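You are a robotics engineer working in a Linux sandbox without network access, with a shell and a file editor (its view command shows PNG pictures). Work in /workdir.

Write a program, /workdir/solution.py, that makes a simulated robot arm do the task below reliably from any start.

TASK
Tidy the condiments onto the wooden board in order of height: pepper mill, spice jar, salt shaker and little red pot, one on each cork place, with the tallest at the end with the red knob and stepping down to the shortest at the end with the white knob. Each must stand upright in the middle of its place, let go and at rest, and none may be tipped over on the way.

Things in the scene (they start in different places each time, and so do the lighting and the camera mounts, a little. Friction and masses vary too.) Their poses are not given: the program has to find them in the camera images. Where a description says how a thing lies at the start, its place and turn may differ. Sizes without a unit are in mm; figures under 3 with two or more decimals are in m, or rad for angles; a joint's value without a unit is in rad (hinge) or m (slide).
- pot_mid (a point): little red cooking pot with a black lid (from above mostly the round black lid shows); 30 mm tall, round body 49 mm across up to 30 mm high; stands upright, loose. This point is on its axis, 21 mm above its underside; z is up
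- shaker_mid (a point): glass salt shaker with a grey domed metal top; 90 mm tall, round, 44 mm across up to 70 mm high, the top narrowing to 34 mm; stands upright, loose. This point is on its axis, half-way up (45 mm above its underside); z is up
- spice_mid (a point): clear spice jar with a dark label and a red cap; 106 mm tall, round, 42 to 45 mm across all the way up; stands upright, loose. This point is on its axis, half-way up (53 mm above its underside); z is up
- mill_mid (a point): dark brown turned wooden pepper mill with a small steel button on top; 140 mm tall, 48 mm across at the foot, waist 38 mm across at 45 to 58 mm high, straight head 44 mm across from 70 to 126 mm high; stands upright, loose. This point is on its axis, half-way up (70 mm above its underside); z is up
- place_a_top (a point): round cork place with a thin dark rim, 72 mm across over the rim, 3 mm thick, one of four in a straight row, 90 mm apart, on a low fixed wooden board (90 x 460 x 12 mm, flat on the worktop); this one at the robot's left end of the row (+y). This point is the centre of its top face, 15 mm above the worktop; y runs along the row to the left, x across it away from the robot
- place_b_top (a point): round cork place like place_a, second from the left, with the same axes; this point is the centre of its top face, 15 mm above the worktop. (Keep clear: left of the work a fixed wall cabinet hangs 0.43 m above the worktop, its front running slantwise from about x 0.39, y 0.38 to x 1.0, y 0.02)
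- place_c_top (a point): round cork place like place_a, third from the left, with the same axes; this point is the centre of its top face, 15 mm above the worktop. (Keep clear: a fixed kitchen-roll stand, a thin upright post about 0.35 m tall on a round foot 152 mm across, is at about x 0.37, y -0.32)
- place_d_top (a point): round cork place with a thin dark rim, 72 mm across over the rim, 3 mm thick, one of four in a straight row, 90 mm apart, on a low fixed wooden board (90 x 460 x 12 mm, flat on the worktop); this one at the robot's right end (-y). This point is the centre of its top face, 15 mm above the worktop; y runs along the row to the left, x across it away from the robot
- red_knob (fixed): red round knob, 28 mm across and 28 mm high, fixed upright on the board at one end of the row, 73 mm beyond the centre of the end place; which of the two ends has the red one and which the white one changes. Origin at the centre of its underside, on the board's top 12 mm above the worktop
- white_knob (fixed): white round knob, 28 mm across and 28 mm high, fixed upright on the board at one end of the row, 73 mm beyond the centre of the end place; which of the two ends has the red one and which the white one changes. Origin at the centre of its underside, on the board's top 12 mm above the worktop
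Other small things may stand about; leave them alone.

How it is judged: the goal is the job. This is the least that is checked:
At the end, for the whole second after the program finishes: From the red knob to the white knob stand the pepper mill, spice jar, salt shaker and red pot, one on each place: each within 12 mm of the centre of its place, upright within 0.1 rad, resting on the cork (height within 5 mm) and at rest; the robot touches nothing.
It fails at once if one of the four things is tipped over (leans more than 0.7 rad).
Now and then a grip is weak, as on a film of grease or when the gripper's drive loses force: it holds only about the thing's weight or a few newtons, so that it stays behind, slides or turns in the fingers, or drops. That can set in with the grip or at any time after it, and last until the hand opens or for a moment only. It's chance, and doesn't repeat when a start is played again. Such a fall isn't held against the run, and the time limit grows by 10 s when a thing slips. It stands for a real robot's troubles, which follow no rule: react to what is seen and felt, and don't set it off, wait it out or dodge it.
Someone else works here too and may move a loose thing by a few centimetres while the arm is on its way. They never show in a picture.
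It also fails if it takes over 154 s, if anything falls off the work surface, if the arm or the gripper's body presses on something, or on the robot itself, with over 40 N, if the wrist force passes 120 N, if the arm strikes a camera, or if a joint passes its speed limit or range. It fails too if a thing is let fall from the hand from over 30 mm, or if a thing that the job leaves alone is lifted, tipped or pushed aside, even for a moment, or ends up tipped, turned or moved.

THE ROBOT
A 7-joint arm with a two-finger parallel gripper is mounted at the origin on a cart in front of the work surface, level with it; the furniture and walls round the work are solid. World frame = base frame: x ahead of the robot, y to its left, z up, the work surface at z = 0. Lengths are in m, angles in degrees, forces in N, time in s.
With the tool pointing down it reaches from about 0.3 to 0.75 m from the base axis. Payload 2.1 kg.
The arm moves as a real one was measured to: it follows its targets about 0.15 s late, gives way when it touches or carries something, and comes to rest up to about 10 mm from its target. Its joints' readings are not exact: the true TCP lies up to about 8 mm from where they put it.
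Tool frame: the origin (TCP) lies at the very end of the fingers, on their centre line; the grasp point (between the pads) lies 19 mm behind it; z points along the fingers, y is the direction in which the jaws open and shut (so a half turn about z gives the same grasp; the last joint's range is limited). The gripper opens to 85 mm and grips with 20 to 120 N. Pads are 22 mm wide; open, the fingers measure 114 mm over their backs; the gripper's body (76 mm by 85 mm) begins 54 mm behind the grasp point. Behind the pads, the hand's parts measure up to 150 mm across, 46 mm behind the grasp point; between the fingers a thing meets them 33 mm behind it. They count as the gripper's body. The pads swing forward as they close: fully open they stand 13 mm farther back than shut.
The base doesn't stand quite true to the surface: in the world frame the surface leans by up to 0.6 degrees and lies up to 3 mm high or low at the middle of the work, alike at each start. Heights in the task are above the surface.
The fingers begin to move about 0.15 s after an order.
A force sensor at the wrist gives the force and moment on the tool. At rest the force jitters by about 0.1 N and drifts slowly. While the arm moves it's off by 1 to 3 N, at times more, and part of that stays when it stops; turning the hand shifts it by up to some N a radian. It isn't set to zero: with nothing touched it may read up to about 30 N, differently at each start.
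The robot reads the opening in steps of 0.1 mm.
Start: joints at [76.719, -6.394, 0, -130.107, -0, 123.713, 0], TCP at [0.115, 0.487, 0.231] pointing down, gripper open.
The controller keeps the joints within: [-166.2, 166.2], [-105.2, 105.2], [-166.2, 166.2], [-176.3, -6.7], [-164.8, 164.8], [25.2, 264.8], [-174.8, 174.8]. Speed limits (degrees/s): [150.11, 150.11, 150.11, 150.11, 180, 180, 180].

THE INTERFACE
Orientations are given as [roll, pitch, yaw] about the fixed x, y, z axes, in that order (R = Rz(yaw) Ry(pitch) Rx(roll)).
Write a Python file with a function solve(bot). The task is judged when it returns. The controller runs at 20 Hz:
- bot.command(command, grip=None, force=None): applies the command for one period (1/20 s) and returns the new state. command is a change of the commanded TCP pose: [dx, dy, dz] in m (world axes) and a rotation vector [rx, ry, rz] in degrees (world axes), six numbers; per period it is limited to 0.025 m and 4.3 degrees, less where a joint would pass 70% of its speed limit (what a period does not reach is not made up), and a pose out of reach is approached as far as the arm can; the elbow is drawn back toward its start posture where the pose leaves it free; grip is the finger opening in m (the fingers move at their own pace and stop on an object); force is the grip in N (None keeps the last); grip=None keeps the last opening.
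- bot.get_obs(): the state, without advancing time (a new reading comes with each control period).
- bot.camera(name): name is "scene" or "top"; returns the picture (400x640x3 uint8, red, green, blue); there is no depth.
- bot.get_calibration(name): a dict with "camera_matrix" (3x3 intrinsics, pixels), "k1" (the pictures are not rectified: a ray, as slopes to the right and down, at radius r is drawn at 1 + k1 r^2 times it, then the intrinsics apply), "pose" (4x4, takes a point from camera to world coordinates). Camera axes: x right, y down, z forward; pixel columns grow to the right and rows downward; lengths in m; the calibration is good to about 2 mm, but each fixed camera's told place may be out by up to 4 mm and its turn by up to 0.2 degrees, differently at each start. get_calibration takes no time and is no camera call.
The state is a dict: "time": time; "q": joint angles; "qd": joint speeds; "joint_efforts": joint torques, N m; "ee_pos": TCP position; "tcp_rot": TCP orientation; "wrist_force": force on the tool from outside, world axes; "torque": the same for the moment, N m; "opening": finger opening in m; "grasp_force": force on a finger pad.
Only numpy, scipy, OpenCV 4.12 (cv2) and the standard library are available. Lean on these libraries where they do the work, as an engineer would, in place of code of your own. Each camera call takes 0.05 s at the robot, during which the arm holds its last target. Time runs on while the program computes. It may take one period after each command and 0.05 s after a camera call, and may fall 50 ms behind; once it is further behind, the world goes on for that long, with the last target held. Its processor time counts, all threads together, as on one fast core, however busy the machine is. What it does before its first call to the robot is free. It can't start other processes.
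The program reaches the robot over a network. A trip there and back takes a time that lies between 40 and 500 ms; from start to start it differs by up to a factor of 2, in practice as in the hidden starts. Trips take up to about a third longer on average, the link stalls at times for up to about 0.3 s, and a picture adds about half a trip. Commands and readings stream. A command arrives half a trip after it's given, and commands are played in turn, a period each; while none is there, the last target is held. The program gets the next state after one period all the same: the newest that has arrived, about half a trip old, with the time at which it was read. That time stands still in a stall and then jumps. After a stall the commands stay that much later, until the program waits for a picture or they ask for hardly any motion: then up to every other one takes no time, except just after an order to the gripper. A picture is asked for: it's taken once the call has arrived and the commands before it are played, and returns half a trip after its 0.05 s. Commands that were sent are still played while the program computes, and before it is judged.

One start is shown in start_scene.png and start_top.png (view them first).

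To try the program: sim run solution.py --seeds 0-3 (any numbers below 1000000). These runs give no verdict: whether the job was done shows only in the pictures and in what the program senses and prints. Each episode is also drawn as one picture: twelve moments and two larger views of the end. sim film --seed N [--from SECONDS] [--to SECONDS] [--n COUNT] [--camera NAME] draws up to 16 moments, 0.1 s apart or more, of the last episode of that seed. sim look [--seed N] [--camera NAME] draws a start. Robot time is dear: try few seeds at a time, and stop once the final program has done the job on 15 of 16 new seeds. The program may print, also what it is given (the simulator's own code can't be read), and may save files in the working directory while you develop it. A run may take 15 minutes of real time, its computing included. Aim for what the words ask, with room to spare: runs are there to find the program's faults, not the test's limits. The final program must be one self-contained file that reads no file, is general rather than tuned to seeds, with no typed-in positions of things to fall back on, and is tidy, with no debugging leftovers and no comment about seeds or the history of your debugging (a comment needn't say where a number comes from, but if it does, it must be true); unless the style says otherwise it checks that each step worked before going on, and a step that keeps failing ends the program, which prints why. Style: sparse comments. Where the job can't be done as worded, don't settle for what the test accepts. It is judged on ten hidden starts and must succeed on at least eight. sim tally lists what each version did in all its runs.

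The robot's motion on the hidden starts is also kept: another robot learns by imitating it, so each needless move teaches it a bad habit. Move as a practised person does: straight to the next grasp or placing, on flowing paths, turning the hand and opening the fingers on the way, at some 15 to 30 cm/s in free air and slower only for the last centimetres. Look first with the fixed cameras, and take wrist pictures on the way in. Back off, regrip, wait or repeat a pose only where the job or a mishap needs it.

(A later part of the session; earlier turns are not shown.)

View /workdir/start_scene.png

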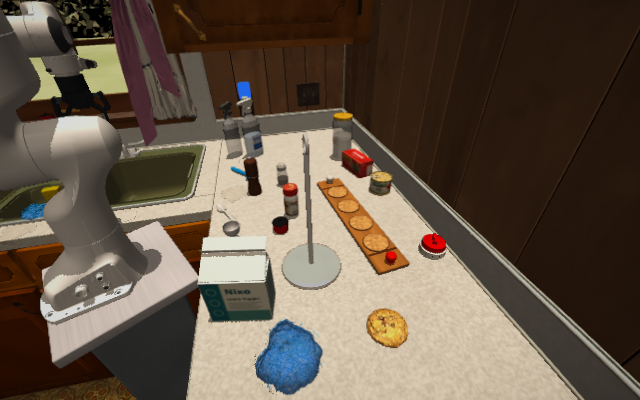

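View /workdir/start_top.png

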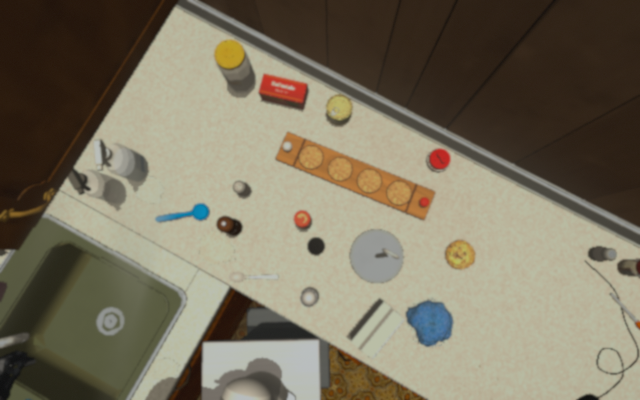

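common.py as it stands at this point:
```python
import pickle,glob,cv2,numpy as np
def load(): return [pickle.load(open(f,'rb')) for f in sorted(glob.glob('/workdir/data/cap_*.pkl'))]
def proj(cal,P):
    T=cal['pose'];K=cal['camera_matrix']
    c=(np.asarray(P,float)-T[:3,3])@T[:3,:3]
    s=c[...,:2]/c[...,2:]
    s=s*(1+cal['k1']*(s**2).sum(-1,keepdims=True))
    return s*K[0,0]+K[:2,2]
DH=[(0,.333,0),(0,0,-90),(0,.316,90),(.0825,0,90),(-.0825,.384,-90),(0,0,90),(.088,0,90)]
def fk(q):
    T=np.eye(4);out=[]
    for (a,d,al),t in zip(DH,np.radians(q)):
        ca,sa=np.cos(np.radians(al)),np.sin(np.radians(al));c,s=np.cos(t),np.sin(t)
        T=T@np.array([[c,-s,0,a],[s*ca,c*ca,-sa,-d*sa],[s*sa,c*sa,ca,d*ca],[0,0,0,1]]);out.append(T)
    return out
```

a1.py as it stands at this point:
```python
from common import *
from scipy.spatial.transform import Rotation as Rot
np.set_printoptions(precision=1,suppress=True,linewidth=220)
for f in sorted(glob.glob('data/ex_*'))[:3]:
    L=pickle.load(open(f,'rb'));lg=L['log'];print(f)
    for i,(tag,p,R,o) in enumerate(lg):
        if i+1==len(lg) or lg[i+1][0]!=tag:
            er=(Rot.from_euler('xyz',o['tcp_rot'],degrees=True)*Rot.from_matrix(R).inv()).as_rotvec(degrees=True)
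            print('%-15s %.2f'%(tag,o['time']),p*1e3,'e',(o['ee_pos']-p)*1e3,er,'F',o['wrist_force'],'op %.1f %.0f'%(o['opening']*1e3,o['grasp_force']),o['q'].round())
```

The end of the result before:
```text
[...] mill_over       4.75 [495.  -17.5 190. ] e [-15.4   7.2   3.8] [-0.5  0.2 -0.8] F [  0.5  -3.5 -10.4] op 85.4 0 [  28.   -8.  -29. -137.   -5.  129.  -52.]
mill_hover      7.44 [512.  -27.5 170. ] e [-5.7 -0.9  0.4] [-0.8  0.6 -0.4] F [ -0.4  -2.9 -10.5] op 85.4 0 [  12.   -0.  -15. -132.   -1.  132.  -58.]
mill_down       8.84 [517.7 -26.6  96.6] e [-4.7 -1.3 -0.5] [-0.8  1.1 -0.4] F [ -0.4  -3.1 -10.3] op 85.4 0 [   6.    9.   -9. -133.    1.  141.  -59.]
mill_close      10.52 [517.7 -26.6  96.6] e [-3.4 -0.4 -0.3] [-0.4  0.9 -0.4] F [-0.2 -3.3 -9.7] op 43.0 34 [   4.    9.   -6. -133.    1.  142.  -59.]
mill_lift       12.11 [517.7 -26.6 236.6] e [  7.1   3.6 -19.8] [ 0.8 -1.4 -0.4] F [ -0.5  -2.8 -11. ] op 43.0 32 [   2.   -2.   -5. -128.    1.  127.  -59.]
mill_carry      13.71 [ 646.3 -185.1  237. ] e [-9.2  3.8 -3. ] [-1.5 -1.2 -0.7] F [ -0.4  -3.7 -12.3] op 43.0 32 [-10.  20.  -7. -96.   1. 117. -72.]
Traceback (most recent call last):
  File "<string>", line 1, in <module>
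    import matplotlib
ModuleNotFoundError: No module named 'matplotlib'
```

```bash
cd /workdir; cat > a2.py <<'E'
from common import *
rows=[]
for f in sorted(glob.glob('data/ex_*'))[:3]:
    L=pickle.load(open(f,'rb'))
    for suf in('_hover','_place'):
      r=[]
      for tag,n,im,o in L['pics']:
        if n=='scene' and tag.endswith(suf):
            u,v=proj(L['cal'][n],o['ee_pos']-[0,0,.02]).astype(int)
            r.append(cv2.resize(im[v-40:v+40,u-45:u+45,::-1],None,fx=4,fy=4,interpolation=cv2.INTER_CUBIC))
      rows.append(np.hstack(r))
cv2.imwrite('pics/z.png',np.vstack(rows))
L=pickle.load(open(f,'rb'));r=[]
for tag,n,im,o in L['pics']:
    if n=='top' and tag.split('_')[-1] in('far','hover','place'): r.append(cv2.resize(im[70:330,150:490,::-1],None,fx=1.5,fy=1.5))
cv2.imwrite('pics/z2.png',np.vstack([np.hstack(r[i:i+3]) for i in range(0,12,3)]))
np.set_printoptions(precision=1,suppress=True,linewidth=220)
for tag,p,R,o in L['log']:
    if tag in('mill_close','mill_lift','mill_lower','mill_fix','mill_touch','mill_touched','mill_open'):
        print('%-13s %.2f'%(tag,o['time']),p*1e3,(o['ee_pos']-p)*1e3,o['wrist_force'],'op %.1f %.0f'%(o['opening']*1e3,o['grasp_force']))
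E
python3 a2.py; python3 a1.py | tail -50
```

View /workdir/pics/z.png

View /workdir/pics/z2.png

```text
mill_close    9.37 [517.7 -26.6  96.6] [-4.6 -0.9 -0.7] [ -0.4  -2.9 -10.5] op 85.4 0
mill_close    9.42 [517.7 -26.6  96.6] [-4.7 -0.9 -0.7] [ -0.5  -3.  -10.4] op 85.4 0
mill_close    9.47 [517.7 -26.6  96.6] [-4.6 -0.9 -0.7] [ -0.4  -3.  -10.4] op 85.4 0
mill_close    9.52 [517.7 -26.6  96.6] [-4.7 -0.9 -0.7] [ -0.4  -3.  -10.3] op 85.4 0
mill_close    9.57 [517.7 -26.6  96.6] [-4.7 -0.9 -0.7] [ -0.3  -3.  -10.4] op 85.4 0
mill_close    9.62 [517.7 -26.6  96.6] [-4.7 -0.8 -0.7] [ -0.4  -3.  -10.6] op 83.0 0
mill_close    9.62 [517.7 -26.6  96.6] [-4.7 -0.8 -0.7] [ -0.4  -3.  -10.6] op 83.0 0
mill_close    9.62 [517.7 -26.6  96.6] [-4.7 -0.8 -0.7] [ -0.4  -3.  -10.6] op 83.0 0
mill_close    9.77 [517.7 -26.6  96.6] [-4.6 -0.6 -0.8] [ -0.3  -3.  -10.4] op 62.6 0
mill_close    9.81 [517.7 -26.6  96.6] [-4.6 -0.7 -0.8] [ -0.4  -2.9 -10.5] op 56.5 0
mill_close    9.86 [517.7 -26.6  96.6] [-4.7 -0.6 -0.8] [ 0.2 -3.9 -9.6] op 49.1 1
mill_close    9.91 [517.7 -26.6  96.6] [-4.  -0.8 -0.5] [-1.1 -3.1 -9.7] op 43.1 40
mill_close    9.97 [517.7 -26.6  96.6] [-3.8 -0.8 -0.4] [ -0.3  -3.1 -11.3] op 43.1 40
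mill_close    10.01 [517.7 -26.6  96.6] [-3.8 -0.7 -0.4] [ -0.3  -3.1 -11.2] op 43.1 41
mill_close    10.07 [517.7 -26.6  96.6] [-3.8 -0.7 -0.4] [ -0.3  -3.3 -10.7] op 43.1 41
mill_close    10.12 [517.7 -26.6  96.6] [-3.5 -0.6 -0.3] [-0.1 -3.2 -9.9] op 42.8 37
mill_close    10.16 [517.7 -26.6  96.6] [-3.5 -0.6 -0.3] [-0.2 -3.1 -9.9] op 42.8 37
mill_close    10.22 [517.7 -26.6  96.6] [-3.5 -0.5 -0.3] [-0.3 -3.2 -9.4] op 42.8 37
mill_close    10.26 [517.7 -26.6  96.6] [-3.5 -0.5 -0.3] [-0.4 -3.3 -9.1] op 42.8 37
mill_close    10.32 [517.7 -26.6  96.6] [-3.4 -0.5 -0.3] [-0.4 -3.2 -9.3] op 42.8 37
mill_close    10.36 [517.7 -26.6  96.6] [-3.4 -0.5 -0.3] [-0.3 -3.3 -9.2] op 42.8 37
mill_close    10.42 [517.7 -26.6  96.6] [-3.4 -0.4 -0.3] [-0.4 -3.2 -9.3] op 42.8 37
mill_close    10.47 [517.7 -26.6  96.6] [-3.4 -0.4 -0.3] [-0.4 -3.3 -9.3] op 42.8 37
mill_close    10.52 [517.7 -26.6  96.6] [-3.4 -0.4 -0.3] [-0.2 -3.3 -9.7] op 43.0 34
mill_lift     11.16 [517.7 -26.6  96.8] [-3.2 -0.2 -0.5] [-0.2 -3.4 -9.4] op 43.0 32
mill_lift     11.21 [517.7 -26.6  97.8] [-3.2 -0.2 -1.5] [-0.2 -3.5 -9.4] op 43.0 32
mill_lift     11.26 [517.7 -26.6 100.3] [-3.2 -0.2 -4. ] [-0.2 -3.4 -9.4] op 43.0 32
mill_lift     11.31 [517.7 -26.6 104.7] [-3.3 -0.2 -8.5] [-0.2 -3.4 -9.3] op 43.0 32
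mill_lift     11.36 [517.7 -26.6 111.1] [ -3.2  -0.2 -14.8] [-0.3 -3.5 -9.6] op 43.0 32
mill_lift     11.41 [517.7 -26.6 119.4] [ -3.2  -0.2 -23.1] [ -0.3  -3.4 -10.2] op 43.0 32
mill_lift     11.46 [517.7 -26.6 129.5] [ -3.1  -0.1 -33.2] [ -0.5  -3.2 -11.5] op 43.0 32
mill_lift     11.51 [517.7 -26.6 141. ] [ -2.7  -0.  -44.4] [ -0.8  -3.  -12.5] op 43.0 32
mill_lift     11.56 [517.7 -26.6 153.6] [ -1.5   0.1 -55.9] [ -0.6  -3.  -13.1] op 43.0 32
mill_lift     11.61 [517.7 -26.6 166.6] [  0.8   0.3 -66.2] [ -0.8  -2.7 -14.1] op 43.0 32
mill_lift     11.66 [517.7 -26.6 179.6] [  3.8   0.5 -74.1] [ -0.3  -2.5 -14.1] op 43.0 32
mill_lift     11.71 [517.7 -26.6 192.2] [  6.3   0.7 -79. ] [ -0.3  -2.3 -13.8] op 43.0 32
mill_lift     11.76 [517.7 -26.6 203.7] [  8.3   1.  -80.2] [  0.4  -2.  -13.3] op 43.0 32
mill_lift     11.81 [517.7 -26.6 213.8] [  9.8   1.4 -77.5] [  0.3  -3.4 -12.1] op 43.0 32
mill_lift     11.85 [517.7 -26.6 222.1] [ 10.7   1.7 -74.1] [  0.8  -4.2 -11.7] op 43.0 32
mill_lift     11.91 [517.7 -26.6 228.5] [ 10.9   2.2 -63.3] [  0.4  -2.8 -11.6] op 43.0 32
mill_lift     11.96 [517.7 -26.6 232.9] [ 10.4   2.6 -53. ] [ -0.1  -2.6 -10.4] op 43.0 32
mill_lift     12.01 [517.7 -26.6 235.4] [  9.5   3.  -41.7] [ -0.5  -3.  -10.6] op 43.0 32
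mill_lift     12.05 [517.7 -26.6 236.4] [  8.5   3.3 -32.2] [ -0.3  -3.  -10.7] op 43.0 32
mill_lift     12.11 [517.7 -26.6 236.6] [  7.1   3.6 -19.8] [ -0.5  -2.8 -11. ] op 43.0 32
mill_lower    13.76 [ 646.3 -185.1  236.9] [-6.5  1.  -3. ] [ -0.1  -3.7 -12.4] op 43.0 32
mill_lower    13.80 [ 646.3 -185.1  236.1] [-4.8 -0.6 -2.4] [ -0.1  -3.6 -12. ] op 43.0 32
mill_lower    13.85 [ 646.3 -185.1  234.2] [-3.3 -1.9 -0.5] [  0.   -3.6 -12.3] op 43.0 32
mill_lower    13.91 [ 646.3 -185.1  230.9] [-2.1 -2.6  2.8] [ -0.2  -3.1 -11.9] op 43.0 32
mill_lower    13.96 [ 646.3 -185.1  226.1] [-1.6 -2.5  7.7] [ -0.2  -2.9 -12. ] op 43.0 32
mill_lower    14.00 [ 646.3 -185.1  219.9] [-1.4 -2.3 14. ] [ -0.4  -3.1 -12. ] op 43.0 32
mill_lower    14.05 [ 646.3 -185.1  212.3] [-1.3 -1.8 21.5] [ -0.3  -2.8 -11.6] op 43.0 32
mill_lower    14.11 [ 646.3 -185.1  203.7] [-1.3 -1.4 29.6] [ -0.   -2.9 -11.3] op 43.0 32
mill_lower    14.16 [ 646.3 -185.1  194.3] [-1.4 -1.1 37.6] [  0.1  -2.9 -10.5] op 43.0 32
mill_lower    14.21 [ 646.3 -185.1  184.5] [-2.  -0.9 44.5] [ -0.6  -3.  -10.8] op 43.0 32
mill_lower    14.25 [ 646.3 -185.1  174.7] [-2.9 -0.7 50.6] [ -0.4  -2.8 -10.7] op 43.0 32
mill_lower    14.31 [ 646.3 -185.1  165.3] [-4.9 -0.2 52.7] [  0.3  -2.3 -11.5] op 43.0 32
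mill_lower    14.35 [ 646.3 -185.1  156.7] [-6.2  0.  54.6] [ -0.6  -3.2 -11.4] op 43.0 32
mill_lower    14.41 [ 646.3 -185.1  149.1] [-7.   0.1 51.1] [ -0.2  -3.5 -11.6] op 43.0 32
mill_lower    14.46 [ 646.3 -185.1  142.9] [-7.2  0.2 46.9] [ -0.7  -2.7 -11.9] op 43.0 32
mill_lower    14.51 [ 646.3 -185.1  138.1] [-7.3  0.1 40.6] [ -0.5  -3.3 -12.5] op 43.0 32
mill_lower    14.56 [ 646.3 -185.1  134.8] [-7.3  0.1 33.1] [ -0.9  -2.3 -12.9] op 43.0 32
mill_lower    14.59 [ 646.3 -185.1  132.9] [-7.2  0.1 28. ] [ -1.1  -2.2 -11.9] op 43.0 32
mill_lower    14.66 [ 646.3 -185.1  132.1] [-7.1  0.  16.5] [ -0.3  -1.9 -12.1] op 43.0 32
mill_lower    14.70 [ 646.3 -185.1  132. ] [-6.9 -0.  10.3] [ -0.1  -2.7 -12.4] op 43.0 32
mill_lower    14.75 [ 646.3 -185.1  132. ] [-6.6 -0.1  4.2] [ -0.3  -2.9 -12.6] op 43.0 32
mill_lower    14.81 [ 646.3 -185.1  132. ] [-6.3 -0.2 -0.6] [ -0.4  -2.9 -13.1] op 43.0 32
mill_lower    14.86 [ 646.3 -185.1  132. ] [-5.9 -0.3 -2.7] [ -0.4  -2.8 -13.1] op 43.0 32
mill_lower    14.91 [ 646.3 -185.1  132. ] [-5.5 -0.3 -3.5] [ -0.5  -2.9 -12.6] op 43.0 32
mill_lower    14.96 [ 646.3 -185.1  132. ] [-5.1 -0.3 -3.4] [ -0.7  -3.1 -11.4] op 43.0 32
mill_lower    15.01 [ 646.3 -185.1  132. ] [-4.7 -0.4 -3.3] [ -0.5  -2.9 -11.9] op 43.0 32
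mill_lower    15.05 [ 646.3 -185.1  132. ] [-4.6 -0.4 -3.3] [ -0.4  -2.9 -11.7] op 43.0 32
mill_lower    15.11 [ 646.3 -185.1  132. ] [-4.5 -0.3 -3.3] [ -0.7  -2.7 -11.8] op 43.0 32
mill_lower    15.16 [ 646.3 -185.1  132. ] [-4.4 -0.2 -3.3] [ -0.6  -2.7 -12. ] op 43.0 32
mill_lower    15.21 [ 646.3 -185.1  132. ] [-4.4 -0.1 -3.3] [ -0.4  -2.7 -12. ] op 43.0 32
mill_fix      15.74 [ 646.3 -185.1  132. ] [-4.2  0.4 -3.4] [ -0.4  -2.8 -11.8] op 43.0 32
mill_fix      15.79 [ 646.7 -185.1  132. ] [-4.6  0.4 -3.4] [ -0.5  -2.8 -11.8] op 43.0 32
mill_fix      15.84 [ 647.5 -185.1  132. ] [-5.4  0.4 -3.4] [ -0.5  -2.8 -11.8] op 43.0 32
mill_fix      15.88 [ 648.4 -185.   132. ] [-6.3  0.4 -3.4] [ -0.6  -2.8 -11.9] op 43.0 32
mill_fix      15.94 [ 649.4 -185.   132. ] [-7.3  0.4 -3.4] [ -0.4  -2.8 -11.8] op 43.0 32
mill_fix      15.99 [ 650.2 -185.   132. ] [-8.1  0.5 -3.5] [ -0.5  -2.9 -11.8] op 43.0 32
mill_fix      16.04 [ 650.6 -185.   132. ] [-8.3  0.5 -3.4] [ -0.5  -3.  -11.8] op 43.0 32
mill_fix      16.08 [ 650.6 -185.   132. ] [-8.3  0.7 -3.4] [ -0.6  -2.8 -11.9] op 43.0 32
mill_fix      16.14 [ 650.6 -185.   132. ] [-8.   0.9 -3.3] [ -0.8  -2.9 -12. ] op 43.0 32
mill_fix      16.19 [ 650.6 -185.   132. ] [-7.6  1.3 -3. ] [ -0.4  -2.9 -12.1] op 43.0 32
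mill_fix      16.24 [ 650.6 -185.   132. ] [-7.1  1.5 -2.6] [ -0.2  -3.1 -11.9] op 43.0 32
mill_fix      16.29 [ 650.6 -185.   132. ] [-6.6  1.7 -2.2] [ -0.2  -2.9 -12. ] op 43.0 32
mill_fix      16.34 [ 650.6 -185.   132. ] [-6.3  1.8 -1.9] [ -0.2  -3.  -11.8] op 43.0 32
mill_fix      16.39 [ 650.6 -185.   132. ] [-6.1  1.9 -1.8] [ -0.3  -3.  -11.9] op 43.0 32
mill_fix      16.43 [ 650.6 -185.   132. ] [-6.1  1.9 -1.7] [ -0.4  -3.  -12.1] op 43.0 32
mill_fix      16.49 [ 650.6 -185.   132. ] [-6.1  1.9 -1.7] [ -0.4  -3.  -12.2] op 43.0 32
mill_touch    16.54 [ 650.6 -185.   131. ] [-6.1  1.9 -0.8] [ -0.5  -3.1 -12.1] op 43.0 32
mill_touch    16.59 [ 650.6 -185.   130. ] [-6.1  1.9  0.2] [ -0.3  -3.  -12. ] op 43.0 32
mill_touch    16.64 [ 650.6 -185.   129. ] [-6.1  1.9  1.2] [ -0.4  -3.  -12.1] op 43.0 32
mill_touch    16.69 [ 650.6 -185.   128. ] [-6.1  2.   2.2] [ -0.4  -3.  -12.1] op 43.0 32
mill_touch    16.74 [ 650.6 -185.   127. ] [-6.1  2.1  3.2] [ -0.4  -3.  -12. ] op 43.0 32
mill_touch    16.79 [ 650.6 -185.   126. ] [-6.   2.2  4.2] [ -0.4  -3.1 -12.1] op 43.0 32
mill_touch    16.79 [ 650.6 -185.   125. ] [-6.   2.2  5.2] [ -0.4  -3.1 -12.1] op 43.0 32
mill_touch    16.79 [ 650.6 -185.   124. ] [-6.   2.2  6.2] [ -0.4  -3.1 -12.1] op 43.0 32
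mill_touch    16.94 [ 650.6 -185.   123. ] [-6.3  2.4  6.2] [ -0.4  -3.1 -11.6] op 43.0 32
mill_touch    16.99 [ 650.6 -185.   122. ] [-6.4  2.5  6.4] [ -0.2  -3.1 -12.2] op 43.0 32
mill_touch    17.04 [ 650.6 -185.   121. ] [-6.5  2.6  6.6] [ -0.3  -2.9 -12.1] op 43.0 32
mill_touch    17.09 [ 650.6 -185.   120. ] [-6.6  2.5  6.9] [ -0.4  -2.8 -12.1] op 43.0 32
mill_touch    17.14 [ 650.6 -185.   119. ] [-6.5  2.5  7.4] [ -0.4  -2.8 -12.1] op 43.0 32
mill_touch    17.19 [ 650.6 -185.   118. ] [-6.5  2.6  8. ] [ -0.6  -3.1 -11.9] op 43.0 32
mill_touch    17.24 [ 650.6 -185.   117. ] [-6.4  2.6  8.4] [ -0.4  -2.7 -11.8] op 43.0 32
mill_touch    17.29 [ 650.6 -185.   116. ] [-6.3  2.6  8.7] [ -0.3  -2.8 -11.8] op 43.0 32
mill_touch    17.34 [ 650.6 -185.   115. ] [-6.3  2.6  8.8] [ -0.4  -2.5 -11.8] op 43.0 32
mill_touch    17.39 [ 650.6 -185.   114. ] [-6.2  2.7  8.7] [ -0.4  -2.7 -11.8] op 43.0 32
mill_touch    17.44 [ 650.6 -185.   113. ] [-6.1  2.6  8.6] [ -0.5  -2.9 -12.4] op 43.0 32
mill_touch    17.48 [ 650.6 -185.   112. ] [-6.   2.6  8.6] [ -0.3  -3.  -12.2] op 43.0 32
mill_touch    17.54 [ 650.6 -185.   111. ] [-5.9  2.5  8.3] [ -0.2  -2.8 -11.9] op 43.0 32
mill_touch    17.59 [ 650.6 -185.   110. ] [-5.8  2.6  8.2] [  0.   -2.9 -11.9] op 43.0 32
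mill_touch    17.63 [ 650.6 -185.   109. ] [-5.7  2.6  8.4] [ -0.4  -3.2 -11.7] op 43.0 32
mill_touch    17.69 [ 650.6 -185.   108. ] [-5.6  2.6  8.2] [ -0.4  -3.  -11.9] op 43.0 32
mill_touch    17.73 [ 650.6 -185.   107. ] [-5.5  2.6  8.4] [ -0.5  -3.1 -12.1] op 43.0 32
mill_touch    17.78 [ 650.6 -185.   106. ] [-5.4  2.6  8.5] [ -0.6  -2.9 -12. ] op 43.0 32
mill_touch    17.84 [ 650.6 -185.   105. ] [-5.4  2.6  8.4] [ -0.4  -2.7 -11.4] op 43.0 32
mill_touch    17.89 [ 650.6 -185.   104. ] [-5.1  2.6  9.1] [-1.2 -2.6 -9. ] op 43.0 33
mill_touch    17.94 [ 650.6 -185.   103. ] [-5.1  2.8 10.1] [-1.  -2.7 -8.9] op 43.0 33
mill_touch    17.99 [ 650.6 -185.   102. ] [-5.1  2.8 11. ] [-1.1 -2.7 -8.5] op 43.0 33
mill_touch    18.04 [ 650.6 -185.   101. ] [-5.   2.8 12. ] [-1.3 -2.6 -7.5] op 43.0 33
mill_touched  18.09 [ 650.6 -185.   101. ] [-5.   2.8 12. ] [-1.1 -2.4 -7. ] op 43.0 33
mill_touched  18.13 [ 650.6 -185.   101. ] [-5.   3.  11.8] [-1.2 -2.3 -6.6] op 43.0 33
mill_touched  18.18 [ 650.6 -185.   101. ] [-5.   3.1 11.6] [-0.9 -2.5 -6.4] op 43.0 33
mill_touched  18.24 [ 650.6 -185.   101. ] [-4.9  3.3 11. ] [-0.8 -2.2 -6.2] op 43.0 34
mill_touched  18.29 [ 650.6 -185.   101. ] [-4.9  3.3 10.2] [-2.5 -1.5  0.9] op 43.0 40
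mill_touched  18.34 [ 650.6 -185.   101. ] [-4.9  3.4 10.2] [-2.2 -2.  -1.8] op 42.8 40
mill_touched  18.39 [ 650.6 -185.   101. ] [-4.9  3.4 10.1] [-2.4 -1.9 -2. ] op 42.8 40
mill_touched  18.43 [ 650.6 -185.   101. ] [-4.9  3.4 10.1] [-2.3 -1.8 -1.7] op 42.8 40
mill_open     18.97 [ 650.6 -185.   101. ] [-4.9  3.3 10.1] [-2.3 -2.  -1.3] op 42.8 40
mill_open     18.97 [ 650.6 -185.   101. ] [-4.9  3.3 10.1] [-2.3 -2.  -1.3] op 42.8 40
mill_open     19.13 [ 650.6 -185.   101. ] [-4.9  3.3 10.1] [-2.4 -2.  -1.3] op 42.8 40
mill_open     19.18 [ 650.6 -185.   101. ] [-4.9  3.3 10.1] [-2.4 -2.  -1.3] op 42.8 40
mill_open     19.24 [ 650.6 -185.   101. ] [-4.9  3.3 10.1] [-2.4 -2.1 -1.3] op 42.8 40
mill_open     19.29 [ 650.6 -185.   101. ] [-4.9  3.3 10.1] [-2.4 -2.  -1.3] op 42.8 40
mill_open     19.34 [ 650.6 -185.   101. ] [-4.9  3.3 10.1] [-2.3 -2.1 -1.3] op 42.8 40
mill_open     19.39 [ 650.6 -185.   101. ] [-4.9  3.3  9.6] [-0.1 -2.8 -9.3] op 46.4 0
mill_open     19.44 [ 650.6 -185.   101. ] [-5.2  3.3  7.5] [ -0.4  -2.7 -10.4] op 53.6 0
mill_open     19.48 [ 650.6 -185.   101. ] [-5.4  3.3  5.1] [ -0.7  -2.9 -10.8] op 59.7 0
mill_open     19.54 [ 650.6 -185.   101. ] [-5.4  3.2  2.3] [ -0.2  -2.8 -10.9] op 68.1 0
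mill_open     19.58 [ 650.6 -185.   101. ] [-5.3  3.2  0.8] [ -0.5  -3.  -11.1] op 73.8 0
mill_open     19.63 [ 650.6 -185.   101. ] [-5.1  3.1 -0.1] [ -0.3  -3.1 -10.9] op 80.5 0
mill_open     19.69 [ 650.6 -185.   101. ] [-4.9  3.1 -0.2] [ -0.6  -3.  -10.4] op 84.9 0
mill_open     19.74 [ 650.6 -185.   101. ] [-4.6  3.  -0.2] [ -0.5  -2.9 -10.5] op 85.0 0
mill_open     19.79 [ 650.6 -185.   101. ] [-4.6  3.1 -0.1] [ -0.4  -2.9 -10.1] op 85.0 0
go              2.67 [330. 200. 230.] e [-2.4 10.8 -2.3] [ 0.6  0.4 -0.4] F [ -0.6  -3.1 -10.7] op 85.4 0 [  50.  -27.  -17. -150.   -9.  123.  -16.]
mill_over       4.75 [495.  -17.5 190. ] e [-15.4   7.2   3.8] [-0.5  0.2 -0.8] F [  0.5  -3.5 -10.4] op 85.4 0 [  28.   -8.  -29. -137.   -5.  129.  -52.]
mill_hover      7.44 [512.  -27.5 170. ] e [-5.7 -0.9  0.4] [-0.8  0.6 -0.4] F [ -0.4  -2.9 -10.5] op 85.4 0 [  12.   -0.  -15. -132.   -1.  132.  -58.]
mill_down       8.84 [517.7 -26.6  96.6] e [-4.7 -1.3 -0.5] [-0.8  1.1 -0.4] F [ -0.4  -3.1 -10.3] op 85.4 0 [   6.    9.   -9. -133.    1.  141.  -59.]
mill_close      10.52 [517.7 -26.6  96.6] e [-3.4 -0.4 -0.3] [-0.4  0.9 -0.4] F [-0.2 -3.3 -9.7] op 43.0 34 [   4.    9.   -6. -133.    1.  142.  -59.]
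mill_lift       12.11 [517.7 -26.6 236.6] e [  7.1   3.6 -19.8] [ 0.8 -1.4 -0.4] F [ -0.5  -2.8 -11. ] op 43.0 32 [   2.   -2.   -5. -128.    1.  127.  -59.]
mill_carry      13.71 [ 646.3 -185.1  237. ] e [-9.2  3.8 -3. ] [-1.5 -1.2 -0.7] F [ -0.4  -3.7 -12.3] op 43.0 32 [-10.  20.  -7. -96.   1. 117. -72.]
mill_lower      15.21 [ 646.3 -185.1  132. ] e [-4.4 -0.1 -3.3] [-0.5  1.4 -0.4] F [ -0.4  -2.7 -12. ] op 43.0 32 [-12.  29.  -4. -97.   1. 125. -72.]
mill_fix        16.49 [ 650.6 -185.   132. ] e [-6.1  1.9 -1.7] [-0.2  1.  -0.3] F [ -0.4  -3.  -12.2] op 43.0 32 [-13.  29.  -3. -96.   1. 125. -72.]
mill_touch      18.04 [ 650.6 -185.   101. ] e [-5.   2.8 12. ] [ 0.3  1.2 -0.3] F [-1.3 -2.6 -7.5] op 43.0 33 [-14.  31.  -2. -96.   1. 126. -72.]
mill_touched    18.43 [ 650.6 -185.   101. ] e [-4.9  3.4 10.1] [ 0.4  1.1 -0.3] F [-2.3 -1.8 -1.7] op 42.8 40 [-14.  31.  -2. -97.   1. 126. -72.]
mill_open       19.79 [ 650.6 -185.   101. ] e [-4.6  3.1 -0.1] [ 0.4  1.  -0.4] F [ -0.4  -2.9 -10.1] op 85.0 0 [-14.  32.  -2. -97.   1. 127. -72.]
mill_up         20.78 [ 650.6 -185.   200. ] e [  7.    1.1 -18.9] [ 0.1 -1.4 -0.3] F [-0.2 -2.4 -9.6] op 85.0 0 [-14.  26.  -2. -93.   1. 121. -72.]
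spice_over      22.89 [435.5  58.5 190. ] e [ 9.4 -9.7 -1.5] [-0.6  2.3  1.5] F [ -2.   -2.5 -10.2] op 85.0 0 [  -2.  -10.    9. -141.    1.  128.  -52.]
spice_hover     24.10 [435.5  58.5 136. ] e [-4.  -1.  -1.1] [0.  1.1 0.7] F [ -0.2  -2.9 -10.4] op 85.0 0 [   0.   -7.    7. -147.    2.  139.  -51.]
spice_down      26.00 [439.5  59.5  68.1] e [-5.3  0.9 -0.4] [0.6 1.1 0.4] F [ -0.4  -3.  -10.2] op 85.0 0 [   3.    3.    5. -148.    1.  150.  -50.]
spice_close     27.77 [439.5  59.5  68.1] e [-3.   1.   0.9] [0.6 0.8 0.4] F [ -0.5  -3.  -11.6] op 43.8 41 [   4.    3.    3. -148.    1.  150.  -50.]
spice_lift      29.25 [439.5  59.5 208.1] e [  9.5   1.8 -25.8] [ 0.4 -1.2  0.6] F [ 0.1 -3.4 -9.4] op 43.8 41 [   5.  -11.    3. -144.    1.  134.  -50.]
spice_carry     30.63 [ 596.2 -259.9  207. ] e [-38.6  58.7   1.9] [-1.7 -2.  -1.2] F [ -0.8  -4.1 -11.4] op 43.8 41 [  -8.    9.  -12. -116.    1.  127.  -75.]
spice_lower     32.35 [ 596.2 -259.9  102. ] e [-5.   0.6 -2.8] [-0.4  1.6 -0.4] F [ -0.5  -2.7 -11.5] op 43.8 41 [ -17.   28.   -7. -103.    3.  130.  -81.]
spice_fix       33.84 [ 601.1 -260.5  102. ] e [-4.8  3.9 -1. ] [ 0.4  0.7 -0.3] F [ -0.6  -3.  -11.6] op 43.8 41 [ -19.   28.   -5. -103.    3.  130.  -81.]
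spice_touch     35.08 [ 601.1 -260.5   77. ] e [-5.   5.1  8.2] [ 0.9  0.9 -0.2] F [-2.1 -1.  -0.2] op 43.8 42 [ -20.   30.   -4. -103.    3.  131.  -81.]
spice_touched   35.49 [ 601.1 -260.5   77. ] e [-4.8  5.2  8.2] [ 0.9  0.9 -0.1] F [-1.6 -2.1 -4.2] op 43.8 41 [ -20.   30.   -3. -103.    3.  131.  -81.]
spice_open      36.86 [ 601.1 -260.5   77. ] e [-4.2  4.5  0.6] [0.9 0.8 0.1] F [ -0.3  -2.9 -10.4] op 85.0 0 [ -21.   30.   -3. -103.    2.  132.  -81.]
spice_up        37.84 [ 601.1 -260.5  200. ] e [  7.1   0.7 -19.3] [ 0.1 -1.6  0.5] F [ 0.4 -2.8 -7.3] op 85.0 0 [ -21.   23.   -2. -100.    2.  123.  -81.]
shaker_over     40.11 [608.  33. 190.] e [-1.  -4.1 -2. ] [1.2 1.4 1. ] F [ -0.7  -1.8 -10.6] op 85.0 0 [  -4.   15.    7. -109.   -1.  123.  -54.]
shaker_hover    41.31 [608.  33. 120.] e [-3.9  2.8 -2.3] [1.1 1.2 0.5] F [ -0.4  -2.9 -10.3] op 85.0 0 [  -2.   20.    5. -113.   -1.  132.  -53.]
shaker_down     43.20 [611.9  30.2  47.3] e [-5.7  1.9  0.6] [0.8 1.  0.2] F [ -0.5  -2.9 -10.3] op 85.0 0 [  -0.   27.    3. -114.   -1.  140.  -53.]
shaker_close    44.89 [611.9  30.2  47.3] e [-4.4  1.2  1.3] [0.5 0.8 0.2] F [ -0.6  -2.6 -10.3] op 35.2 39 [   0.   27.    2. -114.   -1.  140.  -53.]
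shaker_lift     46.49 [611.9  30.2 187.3] e [  8.4  -0.1 -24.5] [-0.  -1.4  0.3] F [-0.8 -3.1 -9.8] op 35.2 39 [   1.   17.    2. -111.   -1.  129.  -53.]
shaker_carry    48.08 [ 546.1 -334.7  185. ] e [-3.4 17.9  1.1] [-1.6 -0.6 -1.1] F [  0.3  -4.4 -12. ] op 33.1 40 [ -21.   17.  -10. -107.    2.  125.  -87.]
shaker_lower    49.58 [ 546.1 -334.7   80. ] e [-4.8  1.4 -2.6] [-0.2  1.5 -0.3] F [ -0.2  -2.9 -11.3] op 33.1 40 [ -26.   29.   -6. -106.    3.  134.  -89.]
shaker_fix      50.91 [ 550.9 -336.1   80. ] e [-4.8  3.9 -0.2] [ 0.2  0.8 -0.3] F [ -0.4  -2.8 -11.4] op 33.1 40 [ -27.   29.   -4. -106.    3.  134.  -89.]
shaker_touch    51.76 [ 550.9 -336.1   63. ] e [-5.5  5.6  6.8] [ 0.7  0.9 -0.4] F [-1.8 -2.2 -6.1] op 33.1 41 [ -28.   29.   -3. -106.    3.  134.  -89.]
shaker_touched  52.16 [ 550.9 -336.1   63. ] e [-5.4  5.5  6.7] [ 0.8  0.8 -0.4] F [-1.8 -2.4 -5.6] op 33.1 41 [ -28.   30.   -3. -106.    3.  134.  -89.]
shaker_open     53.42 [ 550.9 -336.1   63. ] e [-4.6  5.7  1.1] [ 0.9  0.7 -0.3] F [ -0.4  -2.8 -10.5] op 85.0 0 [ -29.   30.   -3. -106.    2.  135.  -89.]
shaker_up       54.42 [ 550.9 -336.1  200. ] e [  7.4  -0.2 -16. ] [-0.1 -1.6  0.1] F [ 0.2 -3.3 -9.4] op 85.0 0 [ -29.   21.   -2. -102.    2.  124.  -89.]
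pot_over        56.50 [ 395.  -186.5  190. ] e [ 7.1 -1.8 -2.3] [2.4 1.5 0.1] F [ -0.4  -2.2 -10.9] op 85.0 0 [ -22.   -8.    4. -138.  -15.  123.  -67.]
pot_hover       57.70 [ 395.  -186.5   60. ] e [-2.5  4.4 -3.3] [1.1 1.  0.1] F [ -0.1  -2.8 -10.3] op 85.0 0 [ -23.    6.    3. -145.  -24.  144.  -56.]
pot_down        59.58 [ 397.5 -190.9   15.3] e [-5.   3.2  1.9] [0.8 0.9 0.1] F [ -0.3  -3.  -10.3] op 85.0 0 [ -21.   12.   -1. -144.  -28.  149.  -52.]
pot_close       61.25 [ 397.5 -190.9   15.3] e [-4.   1.6  2.8] [0.4 0.8 0.2] F [ -0.5  -2.7 -11. ] op 45.6 41 [ -18.   12.   -3. -144.  -28.  149.  -52.]
pot_lift        62.72 [ 397.5 -190.9  155.3] e [  9.1  -6.5 -20.8] [-1.1 -1.3 -0.4] F [ -0.4  -2.6 -10. ] op 45.6 41 [ -17.   -3.   -3. -143.  -22.  135.  -59.]
pot_carry       64.32 [ 496.  -409.4  152. ] e [-7.6 11.1  0.4] [-1.4 -1.3 -0.2] F [  0.3  -3.3 -11.5] op 45.6 41 [ -27.   20.   -7. -110.  -17.  130.  -79.]
pot_lower       65.82 [ 496.  -409.4   47. ] e [-3.6  4.4 -0.7] [0.5 1.1 0.7] F [ -0.5  -2.7 -11.2] op 45.6 41 [ -28.   32.   -7. -107.  -16.  137.  -79.]
pot_fix         67.11 [ 499.7 -413.8   47. ] e [-4.9  5.1  2.3] [0.2 0.8 0.6] F [ -0.4  -2.7 -11.3] op 45.6 41 [ -28.   32.   -8. -106.  -16.  137.  -79.]
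pot_touch       68.11 [ 499.7 -413.8   27. ] e [-6.4  5.5  7.9] [0.5 1.2 0.8] F [-2.4  0.6 -0.1] op 45.6 42 [ -28.   34.   -8. -106.  -16.  138.  -79.]
pot_touched     68.51 [ 499.7 -413.8   27. ] e [-6.1  5.2  7.9] [0.4 1.1 0.8] F [-0.9 -1.7 -5.7] op 45.6 41 [ -28.   34.   -8. -106.  -16.  138.  -79.]
pot_open        69.78 [ 499.7 -413.8   27. ] e [-5.5  4.3  2.5] [0.4 1.  0.8] F [ -0.4  -2.8 -10.4] op 85.0 0 [ -28.   35.   -8. -106.  -16.  138.  -79.]
pot_up          70.78 [ 499.7 -413.8  200. ] e [  5.3  -6.2 -18.9] [-1.5 -1.2 -0.3] F [-0.3 -2.7 -8.5] op 85.0 0 [ -28.   22.   -8. -102.  -15.  125.  -82.]
end             72.38 [400. 100. 250.] e [ 18.  -53.9  -7. ] [-0.4 -0.5  2.1] F [-0.  -0.8 -8. ] op 85.0 0 [  -3.  -13.   15. -134.   -9.  111.  -43.]
```

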